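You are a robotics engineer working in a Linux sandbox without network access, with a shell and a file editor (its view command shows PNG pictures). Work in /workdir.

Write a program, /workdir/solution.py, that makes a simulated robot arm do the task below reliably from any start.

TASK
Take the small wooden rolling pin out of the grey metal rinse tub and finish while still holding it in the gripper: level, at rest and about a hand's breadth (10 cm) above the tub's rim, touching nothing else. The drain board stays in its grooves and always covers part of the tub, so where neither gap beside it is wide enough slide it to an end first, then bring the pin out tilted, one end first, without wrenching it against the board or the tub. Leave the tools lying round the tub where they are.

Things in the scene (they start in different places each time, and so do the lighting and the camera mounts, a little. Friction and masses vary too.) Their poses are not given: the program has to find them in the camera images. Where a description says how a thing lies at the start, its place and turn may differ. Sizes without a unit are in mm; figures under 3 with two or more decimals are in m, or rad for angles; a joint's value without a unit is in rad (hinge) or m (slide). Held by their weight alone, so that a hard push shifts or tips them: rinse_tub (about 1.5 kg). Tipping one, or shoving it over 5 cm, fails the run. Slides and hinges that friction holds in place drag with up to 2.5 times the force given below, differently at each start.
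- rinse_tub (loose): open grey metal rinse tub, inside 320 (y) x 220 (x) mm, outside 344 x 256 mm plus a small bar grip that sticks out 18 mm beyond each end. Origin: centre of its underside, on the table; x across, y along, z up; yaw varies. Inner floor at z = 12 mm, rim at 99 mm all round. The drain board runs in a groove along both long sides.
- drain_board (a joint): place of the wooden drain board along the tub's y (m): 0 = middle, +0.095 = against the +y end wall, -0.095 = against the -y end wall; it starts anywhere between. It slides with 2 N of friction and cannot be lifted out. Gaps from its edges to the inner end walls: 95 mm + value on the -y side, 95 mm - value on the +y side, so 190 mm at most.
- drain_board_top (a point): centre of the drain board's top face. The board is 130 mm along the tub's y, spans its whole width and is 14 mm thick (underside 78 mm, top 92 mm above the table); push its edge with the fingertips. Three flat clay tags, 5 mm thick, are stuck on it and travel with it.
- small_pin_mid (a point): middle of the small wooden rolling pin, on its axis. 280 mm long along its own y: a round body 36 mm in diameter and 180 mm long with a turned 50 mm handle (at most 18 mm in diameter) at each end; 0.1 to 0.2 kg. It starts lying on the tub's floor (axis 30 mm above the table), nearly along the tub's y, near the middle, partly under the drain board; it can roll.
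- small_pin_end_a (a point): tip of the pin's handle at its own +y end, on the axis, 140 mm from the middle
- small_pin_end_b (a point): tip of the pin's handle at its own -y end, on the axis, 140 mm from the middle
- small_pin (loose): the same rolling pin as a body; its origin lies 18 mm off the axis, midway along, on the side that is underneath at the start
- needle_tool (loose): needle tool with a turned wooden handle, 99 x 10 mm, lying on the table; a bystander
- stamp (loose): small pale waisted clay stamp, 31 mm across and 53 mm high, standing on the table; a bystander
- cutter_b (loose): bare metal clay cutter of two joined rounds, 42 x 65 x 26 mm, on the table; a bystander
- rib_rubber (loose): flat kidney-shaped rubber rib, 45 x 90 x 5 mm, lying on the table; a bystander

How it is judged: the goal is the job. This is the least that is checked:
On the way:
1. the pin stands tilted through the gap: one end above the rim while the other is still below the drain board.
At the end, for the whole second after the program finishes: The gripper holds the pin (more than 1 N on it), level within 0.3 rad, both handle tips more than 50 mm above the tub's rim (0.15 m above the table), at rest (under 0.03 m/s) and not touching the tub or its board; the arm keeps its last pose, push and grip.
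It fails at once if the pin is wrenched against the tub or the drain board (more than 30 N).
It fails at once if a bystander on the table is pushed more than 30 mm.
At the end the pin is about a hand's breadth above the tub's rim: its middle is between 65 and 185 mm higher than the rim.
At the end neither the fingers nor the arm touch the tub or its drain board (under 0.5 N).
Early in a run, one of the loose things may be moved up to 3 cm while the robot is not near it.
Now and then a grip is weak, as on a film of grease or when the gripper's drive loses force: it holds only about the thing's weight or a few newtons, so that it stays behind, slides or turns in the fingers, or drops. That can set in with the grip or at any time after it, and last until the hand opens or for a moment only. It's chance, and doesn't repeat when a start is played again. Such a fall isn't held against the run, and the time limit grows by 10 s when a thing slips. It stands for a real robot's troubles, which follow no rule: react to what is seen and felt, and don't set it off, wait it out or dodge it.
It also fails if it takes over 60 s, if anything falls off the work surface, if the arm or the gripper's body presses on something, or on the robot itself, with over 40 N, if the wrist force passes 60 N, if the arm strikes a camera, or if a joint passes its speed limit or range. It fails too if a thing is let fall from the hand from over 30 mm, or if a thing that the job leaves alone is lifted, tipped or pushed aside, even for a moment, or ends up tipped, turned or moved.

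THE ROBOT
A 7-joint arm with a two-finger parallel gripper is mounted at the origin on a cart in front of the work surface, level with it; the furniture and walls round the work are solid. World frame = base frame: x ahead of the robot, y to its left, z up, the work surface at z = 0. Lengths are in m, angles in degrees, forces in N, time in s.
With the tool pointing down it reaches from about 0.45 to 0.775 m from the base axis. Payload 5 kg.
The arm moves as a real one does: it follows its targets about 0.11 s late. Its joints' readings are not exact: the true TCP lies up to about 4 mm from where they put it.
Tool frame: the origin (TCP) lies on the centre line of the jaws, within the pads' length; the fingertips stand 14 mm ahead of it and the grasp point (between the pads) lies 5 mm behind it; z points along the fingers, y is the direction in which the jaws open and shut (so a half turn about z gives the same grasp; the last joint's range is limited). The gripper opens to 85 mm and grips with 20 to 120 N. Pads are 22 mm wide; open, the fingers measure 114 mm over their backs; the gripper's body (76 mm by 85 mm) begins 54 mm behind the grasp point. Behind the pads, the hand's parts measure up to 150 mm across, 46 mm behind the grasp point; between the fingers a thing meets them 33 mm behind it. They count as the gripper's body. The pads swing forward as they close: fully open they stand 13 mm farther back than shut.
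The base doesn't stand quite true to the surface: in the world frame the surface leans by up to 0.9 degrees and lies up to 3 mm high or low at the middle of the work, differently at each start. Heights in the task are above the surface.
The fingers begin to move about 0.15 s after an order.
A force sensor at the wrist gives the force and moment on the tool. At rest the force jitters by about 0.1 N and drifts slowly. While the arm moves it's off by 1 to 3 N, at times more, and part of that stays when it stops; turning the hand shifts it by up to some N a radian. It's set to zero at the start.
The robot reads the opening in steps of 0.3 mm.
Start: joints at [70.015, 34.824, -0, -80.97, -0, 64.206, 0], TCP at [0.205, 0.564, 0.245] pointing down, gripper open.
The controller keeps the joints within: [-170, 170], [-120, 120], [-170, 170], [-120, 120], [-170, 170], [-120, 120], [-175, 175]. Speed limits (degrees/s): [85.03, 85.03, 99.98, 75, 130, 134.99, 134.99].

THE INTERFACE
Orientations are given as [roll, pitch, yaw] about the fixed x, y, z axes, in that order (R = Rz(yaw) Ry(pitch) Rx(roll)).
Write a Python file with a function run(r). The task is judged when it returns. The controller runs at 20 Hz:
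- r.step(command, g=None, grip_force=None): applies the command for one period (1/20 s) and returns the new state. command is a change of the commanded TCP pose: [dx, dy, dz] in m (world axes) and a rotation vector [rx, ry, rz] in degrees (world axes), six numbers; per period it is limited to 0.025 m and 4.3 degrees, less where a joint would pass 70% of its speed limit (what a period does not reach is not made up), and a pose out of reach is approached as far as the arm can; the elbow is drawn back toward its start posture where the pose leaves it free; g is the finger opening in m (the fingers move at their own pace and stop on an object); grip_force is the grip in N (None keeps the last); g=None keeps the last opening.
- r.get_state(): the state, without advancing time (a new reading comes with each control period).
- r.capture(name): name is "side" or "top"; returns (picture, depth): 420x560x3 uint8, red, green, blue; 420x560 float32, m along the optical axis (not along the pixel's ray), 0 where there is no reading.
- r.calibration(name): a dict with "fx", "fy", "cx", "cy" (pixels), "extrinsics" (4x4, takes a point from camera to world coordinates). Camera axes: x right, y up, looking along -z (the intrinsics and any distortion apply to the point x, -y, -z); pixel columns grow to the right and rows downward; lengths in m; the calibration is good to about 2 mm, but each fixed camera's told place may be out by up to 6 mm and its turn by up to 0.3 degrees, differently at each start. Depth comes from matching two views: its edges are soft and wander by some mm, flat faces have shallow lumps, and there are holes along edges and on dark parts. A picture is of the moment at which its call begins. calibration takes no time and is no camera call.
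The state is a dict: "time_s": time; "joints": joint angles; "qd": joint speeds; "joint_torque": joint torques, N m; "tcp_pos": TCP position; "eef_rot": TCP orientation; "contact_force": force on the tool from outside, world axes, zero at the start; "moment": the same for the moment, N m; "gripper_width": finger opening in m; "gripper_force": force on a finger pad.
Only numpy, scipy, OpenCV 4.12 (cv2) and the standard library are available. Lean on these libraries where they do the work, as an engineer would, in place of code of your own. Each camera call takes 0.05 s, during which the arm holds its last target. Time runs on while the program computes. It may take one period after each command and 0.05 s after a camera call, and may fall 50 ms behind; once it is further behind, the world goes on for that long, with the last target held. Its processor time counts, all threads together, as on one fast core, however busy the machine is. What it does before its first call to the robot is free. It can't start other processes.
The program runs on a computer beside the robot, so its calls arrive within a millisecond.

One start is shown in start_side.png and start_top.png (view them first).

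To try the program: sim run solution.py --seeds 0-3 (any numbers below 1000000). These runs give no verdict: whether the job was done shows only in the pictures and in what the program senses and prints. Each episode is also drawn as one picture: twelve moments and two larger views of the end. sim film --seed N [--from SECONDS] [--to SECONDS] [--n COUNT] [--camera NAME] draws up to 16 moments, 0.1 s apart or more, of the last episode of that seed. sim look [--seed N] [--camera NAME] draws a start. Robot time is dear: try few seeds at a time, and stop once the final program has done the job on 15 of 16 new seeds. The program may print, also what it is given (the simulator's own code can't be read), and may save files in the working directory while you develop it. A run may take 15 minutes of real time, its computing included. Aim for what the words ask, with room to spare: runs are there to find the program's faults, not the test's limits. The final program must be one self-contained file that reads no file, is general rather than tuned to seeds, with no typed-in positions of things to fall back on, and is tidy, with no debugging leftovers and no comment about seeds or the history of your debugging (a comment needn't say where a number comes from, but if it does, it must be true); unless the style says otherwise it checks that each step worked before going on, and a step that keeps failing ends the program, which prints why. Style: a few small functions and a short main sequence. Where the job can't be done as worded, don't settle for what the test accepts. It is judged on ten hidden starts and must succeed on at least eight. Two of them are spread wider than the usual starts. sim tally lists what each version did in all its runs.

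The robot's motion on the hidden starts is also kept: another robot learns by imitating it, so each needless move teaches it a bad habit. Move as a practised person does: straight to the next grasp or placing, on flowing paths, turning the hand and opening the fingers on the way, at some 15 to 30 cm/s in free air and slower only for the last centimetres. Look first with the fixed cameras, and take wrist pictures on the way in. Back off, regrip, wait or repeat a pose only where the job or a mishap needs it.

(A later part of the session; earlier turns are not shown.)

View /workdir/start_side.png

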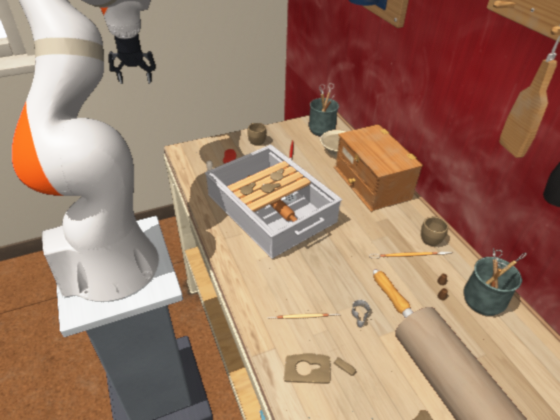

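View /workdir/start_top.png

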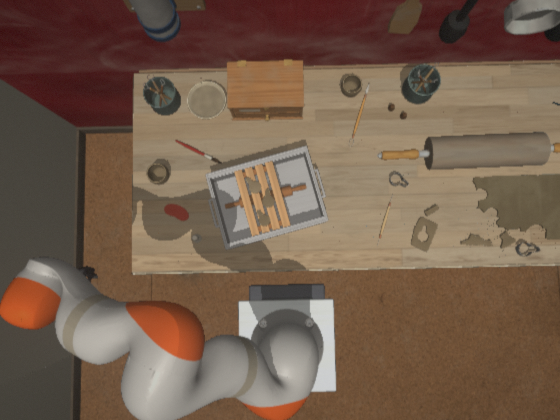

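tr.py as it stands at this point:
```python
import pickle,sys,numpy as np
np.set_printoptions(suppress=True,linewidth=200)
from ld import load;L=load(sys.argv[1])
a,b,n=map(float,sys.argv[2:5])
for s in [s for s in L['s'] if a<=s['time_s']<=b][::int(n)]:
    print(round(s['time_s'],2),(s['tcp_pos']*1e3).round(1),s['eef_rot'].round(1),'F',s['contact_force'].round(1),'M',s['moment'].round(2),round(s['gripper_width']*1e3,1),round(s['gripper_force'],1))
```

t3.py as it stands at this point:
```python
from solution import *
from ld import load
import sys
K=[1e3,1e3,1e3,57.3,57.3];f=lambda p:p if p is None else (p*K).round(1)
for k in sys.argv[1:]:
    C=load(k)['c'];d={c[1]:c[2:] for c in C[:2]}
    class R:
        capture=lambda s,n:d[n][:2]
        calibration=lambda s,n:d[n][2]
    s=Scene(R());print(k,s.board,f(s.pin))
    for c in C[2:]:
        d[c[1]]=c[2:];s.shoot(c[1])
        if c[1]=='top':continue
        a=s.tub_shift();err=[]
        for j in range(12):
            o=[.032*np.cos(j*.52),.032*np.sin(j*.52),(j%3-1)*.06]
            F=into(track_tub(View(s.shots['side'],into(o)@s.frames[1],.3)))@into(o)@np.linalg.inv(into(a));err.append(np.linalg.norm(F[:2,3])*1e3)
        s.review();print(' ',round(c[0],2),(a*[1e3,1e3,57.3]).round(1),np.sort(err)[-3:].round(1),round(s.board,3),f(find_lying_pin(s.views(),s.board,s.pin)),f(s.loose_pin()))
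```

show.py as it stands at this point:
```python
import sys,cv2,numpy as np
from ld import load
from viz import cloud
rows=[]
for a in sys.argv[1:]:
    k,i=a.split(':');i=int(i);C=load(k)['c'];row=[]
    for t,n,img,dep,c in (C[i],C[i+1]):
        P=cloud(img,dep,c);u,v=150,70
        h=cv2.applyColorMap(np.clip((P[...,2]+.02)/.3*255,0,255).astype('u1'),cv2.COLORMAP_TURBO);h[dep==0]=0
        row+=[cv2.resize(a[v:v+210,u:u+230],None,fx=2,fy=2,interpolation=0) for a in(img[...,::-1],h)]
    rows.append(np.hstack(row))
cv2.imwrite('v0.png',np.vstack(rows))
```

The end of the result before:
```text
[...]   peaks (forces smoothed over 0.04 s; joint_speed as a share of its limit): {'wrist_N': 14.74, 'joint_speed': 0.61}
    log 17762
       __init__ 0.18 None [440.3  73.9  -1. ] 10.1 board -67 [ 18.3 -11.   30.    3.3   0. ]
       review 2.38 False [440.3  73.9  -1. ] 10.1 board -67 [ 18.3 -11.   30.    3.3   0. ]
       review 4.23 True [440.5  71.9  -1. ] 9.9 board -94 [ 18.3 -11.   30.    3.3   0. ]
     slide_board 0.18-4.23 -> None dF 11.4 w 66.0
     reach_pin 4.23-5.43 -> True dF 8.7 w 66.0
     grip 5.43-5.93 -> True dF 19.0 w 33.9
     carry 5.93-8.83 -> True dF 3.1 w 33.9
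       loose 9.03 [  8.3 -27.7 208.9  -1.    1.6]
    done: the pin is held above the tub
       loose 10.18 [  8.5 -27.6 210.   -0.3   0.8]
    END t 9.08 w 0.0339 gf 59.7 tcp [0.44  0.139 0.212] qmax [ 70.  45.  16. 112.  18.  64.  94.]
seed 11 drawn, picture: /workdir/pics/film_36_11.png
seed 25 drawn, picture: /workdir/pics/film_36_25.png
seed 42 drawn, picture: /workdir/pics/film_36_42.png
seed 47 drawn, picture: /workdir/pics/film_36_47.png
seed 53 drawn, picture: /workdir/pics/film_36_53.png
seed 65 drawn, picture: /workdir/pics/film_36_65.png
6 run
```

```bash
cd /workdir; python3 tr.py 47091 4.1 5.2 1; echo; python3 tr.py 47091 10.4 13.4 2; echo; python3 tr.py 47091 18.1 21 2; echo; python3 tr.py 98013 4.3 4.9 1; python3 t3.py 47091 14879; python3 show.py 47091:0 47091:4 47091:6 14879:2
```

View /workdir/v0.png

```text
4.13 [559.2 136.7  43.1] [167.7 -16.6 125.1] F [ 0.5  0.5 -0.4] M [-0.39 -0.   -0.01] 85.0 0.0
4.18 [559.3 137.6  40.7] [167.7 -16.6 125.2] F [ 0.6  0.3 -0.4] M [-0.4  -0.   -0.02] 85.0 0.0
4.23 [559.3 138.2  38.9] [167.7 -16.6 125.1] F [ 0.1  0.5 -1.2] M [-0.39 -0.01 -0.02] 85.0 0.0
4.28 [559.2 138.7  37.8] [167.7 -16.6 125.1] F [ 0.3  0.3 -0.7] M [-0.39 -0.01 -0.03] 85.0 0.0
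4.33 [559.3 138.8  37.4] [167.7 -16.6 125.1] F [ 0.6  0.  -0.4] M [-0.39 -0.   -0.02] 85.0 0.0
4.38 [559.3 138.8  37.3] [167.7 -16.6 125.1] F [ 0.7  0.2 -0.2] M [-0.38 -0.01 -0.02] 79.5 0.0
4.43 [559.3 138.8  37.3] [167.7 -16.6 125.1] F [ 0.7  0.3 -0.1] M [-0.4  -0.01 -0.02] 72.9 0.0
4.48 [559.3 138.8  37.2] [167.7 -16.6 125.1] F [ 0.8  0.2 -0.3] M [-0.39 -0.01 -0.02] 65.7 0.0
4.53 [559.3 138.8  37.3] [167.7 -16.6 125.1] F [ 0.8  0.2 -0.1] M [-0.39 -0.   -0.02] 58.5 0.0
4.58 [559.4 138.8  37.2] [167.7 -16.5 125.1] F [1.3 0.4 0.7] M [-0.27 -0.14 -0.06] 51.1 0.4
4.63 [559.4 138.8  37.3] [167.7 -16.5 125.1] F [1.2 0.3 0.2] M [-0.31 -0.09 -0.06] 43.3 0.3
4.68 [559.5 138.8  37.3] [167.7 -16.5 125.1] F [-0.2 -1.8  3.2] M [-0.58  0.42  0.06] 35.6 5.4
4.73 [559.5 138.9  37.6] [167.7 -16.6 125.2] F [-0.8 -1.3 11.7] M [0.11 0.38 0.15] 33.6 58.2
4.78 [559.5 138.9  37.6] [167.7 -16.6 125.2] F [-0.7 -1.1 10. ] M [0.1  0.26 0.11] 33.6 58.3
4.83 [559.4 138.9  37.8] [167.7 -16.5 125.2] F [ 0.9  0.6 -0.5] M [-0.37 -0.02 -0.03] 33.6 59.2
4.88 [559.5 138.6  38.1] [167.7 -16.5 125.1] F [ 1.  -0.  -1.7] M [-0.5  -0.   -0.02] 33.6 59.3
4.93 [559.6 138.3  38.8] [167.7 -16.3 125.1] F [ 0.7  0.1 -1.9] M [-0.5   0.   -0.02] 33.6 59.3
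4.98 [559.9 137.6  40. ] [167.8 -15.9 125.1] F [0.3 0.6 0.9] M [-0.48 -0.02 -0.03] 33.6 59.3
5.03 [560.  137.9  40.1] [167.7 -15.9 125.1] F [ 0.7  0.6 -0.3] M [-0.46 -0.01 -0.02] 33.6 59.3
5.08 [559.7 138.2  39.2] [167.7 -16.1 125.1] F [ 0.8  0.5 -1.8] M [-0.49  0.   -0.02] 33.6 59.3
5.13 [559.5 138.4  38.4] [167.7 -16.3 125.1] F [ 0.8  0.1 -1.5] M [-0.47 -0.   -0.02] 33.6 59.3
5.18 [559.4 138.6  37.7] [167.7 -16.4 125.1] F [ 0.7 -1.   3.4] M [-0.28 -0.02 -0.03] 33.6 60.1

10.44 [546.2 135.1  34. ] [-179.8  -16.9  118.2] F [ 0.7  0.4 -0.6] M [-0.29 -0.18 -0.02] 85.0 0.0
10.54 [546.2 135.3  33.5] [-179.8  -16.9  118.2] F [ 0.9  0.2 -0.2] M [-0.28 -0.18 -0.02] 79.5 0.0
10.64 [546.2 135.2  33.5] [-179.8  -16.9  118.2] F [ 0.8  0.2 -0.2] M [-0.28 -0.19 -0.02] 65.7 0.0
10.74 [546.3 135.3  33.5] [-179.8  -16.9  118.2] F [0.7 0.1 0.1] M [-0.27 -0.19 -0.02] 51.1 0.0
10.84 [546.3 135.3  33.5] [-179.8  -16.9  118.2] F [1.4 0.4 0.2] M [-0.28 -0.18 -0.03] 35.6 0.7
10.94 [546.4 135.3  33.8] [-179.8  -16.9  118.2] F [ 0.2 -1.1  8.8] M [-0.09  0.21  0.03] 33.9 59.0
11.04 [546.4 135.   34.2] [-179.8  -16.8  118.2] F [ 0.9  0.3 -2. ] M [-0.36 -0.22 -0.02] 33.9 59.7
11.14 [546.9 133.8  36.3] [-179.7  -16.2  118.2] F [ 0.8  0.4 -2.4] M [-0.36 -0.21 -0.02] 33.9 59.7
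11.24 [548.4 130.9  41.3] [-179.7  -14.6  118.2] F [ 1.1 -0.3 -1.9] M [-0.32 -0.19 -0.01] 33.9 59.7
11.34 [550.4 127.4  47.9] [-179.7  -12.5  118.2] F [ 0.8  0.2 -0.7] M [-0.27 -0.18 -0.01] 33.9 59.7
11.44 [552.4 123.9  54.4] [-179.8  -10.2  118.2] F [ 0.4  0.6 -2. ] M [-0.23 -0.16 -0.01] 33.9 59.7
11.54 [554.1 120.8  60.3] [-179.8   -7.9  118.3] F [ 1.5 -0.3 -1.9] M [-0.19 -0.13 -0.02] 33.9 59.7
11.64 [555.4 118.4  65.2] [-179.8   -5.5  118.3] F [ 0.4 -0.1 -1. ] M [-0.13 -0.11 -0.01] 33.9 59.7
11.74 [556.4 116.6  69.2] [-179.8   -3.4  118.3] F [ 0.8  0.2 -1.2] M [-0.07 -0.07 -0.01] 33.9 59.7
11.84 [557.1 115.4  71.9] [-179.8   -2.   118.3] F [ 0.8  0.2 -1.3] M [-0.04 -0.06 -0.01] 33.9 59.7
11.94 [557.8 114.   74.3] [-179.8   -0.7  118.3] F [ 0.1  0.5 -1.9] M [-0.01 -0.04 -0.01] 33.9 59.7
12.04 [558.8 112.2  76.8] [-179.8    0.5  118.3] F [-0.2  1.  -1.2] M [ 0.04 -0.02 -0.01] 33.9 59.7
12.14 [561.  108.1  79.6] [-179.8    1.5  118.3] F [-0.3  1.2 -1.5] M [ 0.07 -0.   -0.01] 33.9 59.7
12.24 [564.4 102.   82.5] [-179.8    2.4  118.3] F [ 0.8 -0.  -1.3] M [ 0.06 -0.01 -0.  ] 33.9 59.7
12.34 [568.1  95.   85.7] [-179.8    3.3  118.3] F [ 0.7  0.4 -1.8] M [ 0.09  0.01 -0.  ] 33.9 59.7
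12.44 [572.8  86.2  90.1] [-179.8    4.5  118.3] F [ 0.4  0.3 -2.1] M [ 0.08  0.01 -0.  ] 33.9 59.7
12.54 [577.7  77.1  95.5] [-179.8    5.9  118.3] F [ 2.   0.6 -0.7] M [ 0.13  0.04 -0.  ] 33.9 59.7
12.64 [583.   67.3 102.3] [-179.8    7.6  118.3] F [ 1.   1.1 -1.9] M [ 0.17  0.06 -0.  ] 33.9 59.7
12.74 [589.1  56.3 110.5] [-179.8    9.7  118.3] F [ 0.4  0.3 -0.8] M [ 0.21  0.06 -0.  ] 33.9 59.7
12.84 [595.   45.2 119.8] [-179.8   11.6  118.3] F [ 0.9  1.7 -1.3] M [0.25 0.1  0.  ] 33.9 59.7
12.94 [600.5  34.9 132.6] [-179.7   13.   118.4] F [ 0.9  0.6 -4. ] M [0.27 0.11 0.  ] 33.9 59.7
13.04 [603.4  31.3 141.2] [-179.9   13.1  118.3] F [ 1.9 -1.8  3.5] M [ 0.09 -0.05  0.01] 33.9 59.7
13.14 [600.3  35.4 132.9] [-179.7   12.9  118.4] F [-0.1  2.2 -4.9] M [0.41 0.2  0.  ] 33.9 59.7
13.24 [601.1  34.3 134.9] [-179.8   13.   118.4] F [ 1.1  0.  -0.3] M [0.23 0.08 0.01] 33.9 59.7
13.34 [601.5  33.7 135.8] [-179.8   13.   118.3] F [0.4 0.2 0.3] M [ 0.23  0.09 -0.  ] 39.9 0.0

18.12 [579.9 138.1  36.7] [155.3 -15.5 131. ] F [ 0.8  0.2 -0.3] M [-0.5   0.15 -0.02] 79.5 0.0
18.22 [579.9 138.1  36.7] [155.3 -15.5 130.9] F [ 0.6  0.3 -0.2] M [-0.51  0.16 -0.02] 65.7 0.0
18.32 [580.  138.2  36.7] [155.3 -15.4 131. ] F [2.7 1.8 4.4] M [ 0.15 -0.39 -0.13] 51.1 1.7
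18.42 [580.  138.1  36.8] [155.3 -15.4 130.9] F [ 0.7 -0.7  0.7] M [-0.7   0.39  0.07] 35.6 1.2
18.52 [580.1 138.2  37. ] [155.3 -15.4 130.9] F [ 0.2 -0.2  6.3] M [0.   0.05 0.01] 33.6 58.9
18.62 [579.7 138.2  37.3] [155.3 -15.4 130.9] F [ 0.9  0.3 -1.8] M [-0.64  0.21 -0.03] 33.6 59.6
18.72 [577.8 138.1  39. ] [155.4 -14.8 130.6] F [ 1.8 -0.5 -2.2] M [-0.66  0.17 -0.06] 33.6 59.6
18.82 [573.1 138.6  43. ] [155.6 -13.4 130. ] F [ 1.  -0.8 -1.6] M [-0.59  0.22 -0.04] 33.6 59.6
18.92 [566.8 139.3  48.4] [155.9 -11.5 129.3] F [ 0.7 -0.4 -1.1] M [-0.54  0.27 -0.02] 33.6 59.6
19.02 [561.  139.7  53.9] [156.1  -9.4 128.6] F [ 0.9  0.1 -0.7] M [-0.5   0.32 -0.01] 33.6 59.6
19.12 [556.8 139.5  59. ] [156.4  -7.2 128. ] F [ 0.1  0.5 -0.8] M [-0.45  0.36  0.  ] 33.6 59.6
19.22 [555.3 138.3  63.4] [156.6  -4.8 127.7] F [ 0.3  0.  -0.6] M [-0.4   0.38 -0.01] 33.6 59.6
19.32 [556.  136.5  67. ] [156.9  -2.5 127.7] F [ 0.3  0.8 -1. ] M [-0.36  0.38 -0.  ] 33.6 59.6
19.42 [556.8 135.2  69.5] [157.1  -0.9 127.6] F [ 0.2  0.5 -1.3] M [-0.33  0.4  -0.01] 33.6 59.6
19.52 [557.6 133.9  71.6] [157.2   0.4 127.6] F [ 0.3  0.4 -1.2] M [-0.3   0.42 -0.  ] 33.6 59.6
19.62 [558.7 132.2  73.7] [157.4   1.6 127.7] F [ 0.5  0.8 -1.1] M [-0.26  0.43 -0.  ] 33.6 59.6
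19.72 [560.7 128.6  76.1] [157.5   2.7 127.7] F [ 0.6  1.1 -1.5] M [-0.22  0.46  0.01] 33.6 59.6
19.82 [564.2 122.8  78.7] [157.6   3.6 127.7] F [ 0.8 -0.  -1. ] M [-0.24  0.45 -0.01] 33.6 59.6
19.92 [568.2 116.1  81.4] [157.7   4.4 127.7] F [ 0.5  0.8 -0.6] M [-0.2   0.48  0.  ] 33.6 59.6
20.02 [573.2 107.7  85.2] [157.9   5.6 127.7] F [ 1.   0.1 -1.5] M [-0.2   0.47 -0.01] 33.6 59.6
20.12 [578.6  98.7  90. ] [158.    7.  127.7] F [ 1.3  0.7 -1.5] M [-0.17  0.49 -0.01] 33.6 59.6
20.22 [584.3  89.2  96. ] [158.2   8.6 127.8] F [ 0.7  0.4 -1. ] M [-0.14  0.52  0.  ] 33.6 59.6
20.32 [590.9  78.2 103.3] [158.5  10.6 127.8] F [ 0.9  0.1 -1. ] M [-0.12  0.53 -0.  ] 33.6 59.6
20.42 [597.5  67.2 111.8] [158.7  12.6 127.9] F [-0.5  0.7 -1.8] M [-0.07  0.57 -0.  ] 33.6 59.6
20.52 [603.8  56.8 123.4] [158.9  14.1 127.9] F [-0.6  1.  -2.3] M [-0.06  0.61 -0.01] 33.6 59.6
20.62 [607.9  50.2 141.9] [158.9  13.9 127.9] F [ 1.5 -0.1 -2. ] M [-0.12  0.52 -0.04] 33.6 59.6
20.72 [607.5  50.5 161.6] [158.4  11.4 127.3] F [ 1.7 -0.7  0.4] M [-0.14  0.44 -0.03] 33.6 59.7
20.82 [603.4  56.1 175. ] [157.7   7.6 125.9] F [2.4 0.7 0.4] M [-0.17  0.44 -0.03] 33.6 59.7
20.92 [597.6  63.9 183.4] [157.    3.5 124.2] F [0.9 0.  0.3] M [-0.23  0.46 -0.01] 33.6 59.7

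4.33 [486.3  31.2  33.3] [-179.7  -16.8   91.2] F [ 0.2 -0.1 -0.3] M [-0.31 -0.01  0.  ] 82.1 0.0
4.38 [486.3  31.2  33.2] [-179.7  -16.8   91.2] F [ 0.2 -0.  -0.3] M [-0.32 -0.01 -0.  ] 76.3 0.0
4.42 [486.3  31.2  33.2] [-179.7  -16.8   91.2] F [ 0.1 -0.  -0.1] M [-0.32 -0.01  0.  ] 69.5 0.0
4.47 [486.3  31.2  33.2] [-179.7  -16.8   91.2] F [ 0.1 -0.2 -0. ] M [-0.32 -0.    0.  ] 62.6 0.0
4.53 [486.4  31.2  33.1] [-179.7  -16.8   91.2] F [-0.6 -0.2 -0.1] M [-0.31  0.05  0.02] 55.1 0.0
4.58 [486.4  31.2  33.2] [-179.7  -16.8   91.2] F [ 0.9 -0.3  0.3] M [-0.3  -0.1  -0.02] 47.6 0.1
4.62 [486.4  31.2  33.2] [-179.7  -16.8   91.2] F [ 0.7 -0.1  0.3] M [-0.31 -0.11 -0.03] 39.9 0.2
4.67 [486.5  31.3  33.4] [-179.7  -16.8   91.2] F [-2.4 -3.3 24.4] M [0.39 0.63 0.18] 34.2 56.6
4.72 [486.5  31.3  33.5] [-179.7  -16.8   91.2] F [-1.4 -1.3 13.5] M [0.27 0.37 0.15] 34.2 57.6
4.78 [486.4  31.3  33.7] [-179.7  -16.8   91.2] F [ 0.1 -0.2 -2. ] M [-0.41 -0.02 -0.01] 34.2 59.0
4.83 [486.3  31.2  34.1] [-179.7  -16.8   91.2] F [ 0.2 -0.2 -1.7] M [-0.47 -0.01  0.01] 34.2 59.0
4.88 [486.3  31.1  34.6] [-179.7  -16.7   91.1] F [ 0.1 -0.3 -2.1] M [-0.49 -0.02  0.  ] 34.2 59.0
47091 -0.09 [-42.6 -11.7  30.   12.2   0. ]
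  2.78 [ 0.   0.2 -0. ] [0.1 0.1 0.1] -0.09 [-43.1 -13.6  30.   11.6   0. ] [-43.2 -13.7  29.1  12.1   0.9]
  8.03 [-0.1 -0.4 -0.1] [0.1 0.1 0.1] -0.09 [-28.7 -11.7  30.    9.    0. ] [-28.6 -14.8  29.8   8.5   2.2]
  15.39 [-0.  -0.3 -0.1] [0.1 0.1 0.1] -0.09 [-67.4  14.2  30.   14.6   0. ] [-64.8   6.2  31.1  14.9   1. ]
  21.62 [-0.1  0.2  0. ] [0.1 0.1 0.1] -0.09 None [-35.   49.6 209.    1.8  -0.3]
  22.77 [-0.   0.1  0. ] [0.1 0.1 0.1] -0.09 None [-35.8  49.8 209.5   2.5  -0.8]
14879 -0.075 [-10.1  13.2  30.  -28.7   0. ]
  2.64 [ 0.3  2.2 -0.5] [0.3 0.3 0.3] -0.075 [ -9.7   7.1  30.  -27.8   0. ] [-18.6  -1.6  37.2 -31.1  -5.9]
  4.44 [-0.5 -4.7  0.3] [0.1 0.1 0.1] -0.095 [ -8.6  12.5  30.  -28.6   0. ] [-18.9   4.6  35.9 -31.9  -3.9]
  10.04 [0.3 0.  0. ] [0.1 0.1 0.1] -0.095 None [  9.   38.1 211.    1.   -0.2]
  11.19 [0.3 0.1 0.1] [0.1 0.1 0.2] -0.095 None [  8.   38.6 210.7   0.5   0.4]
```

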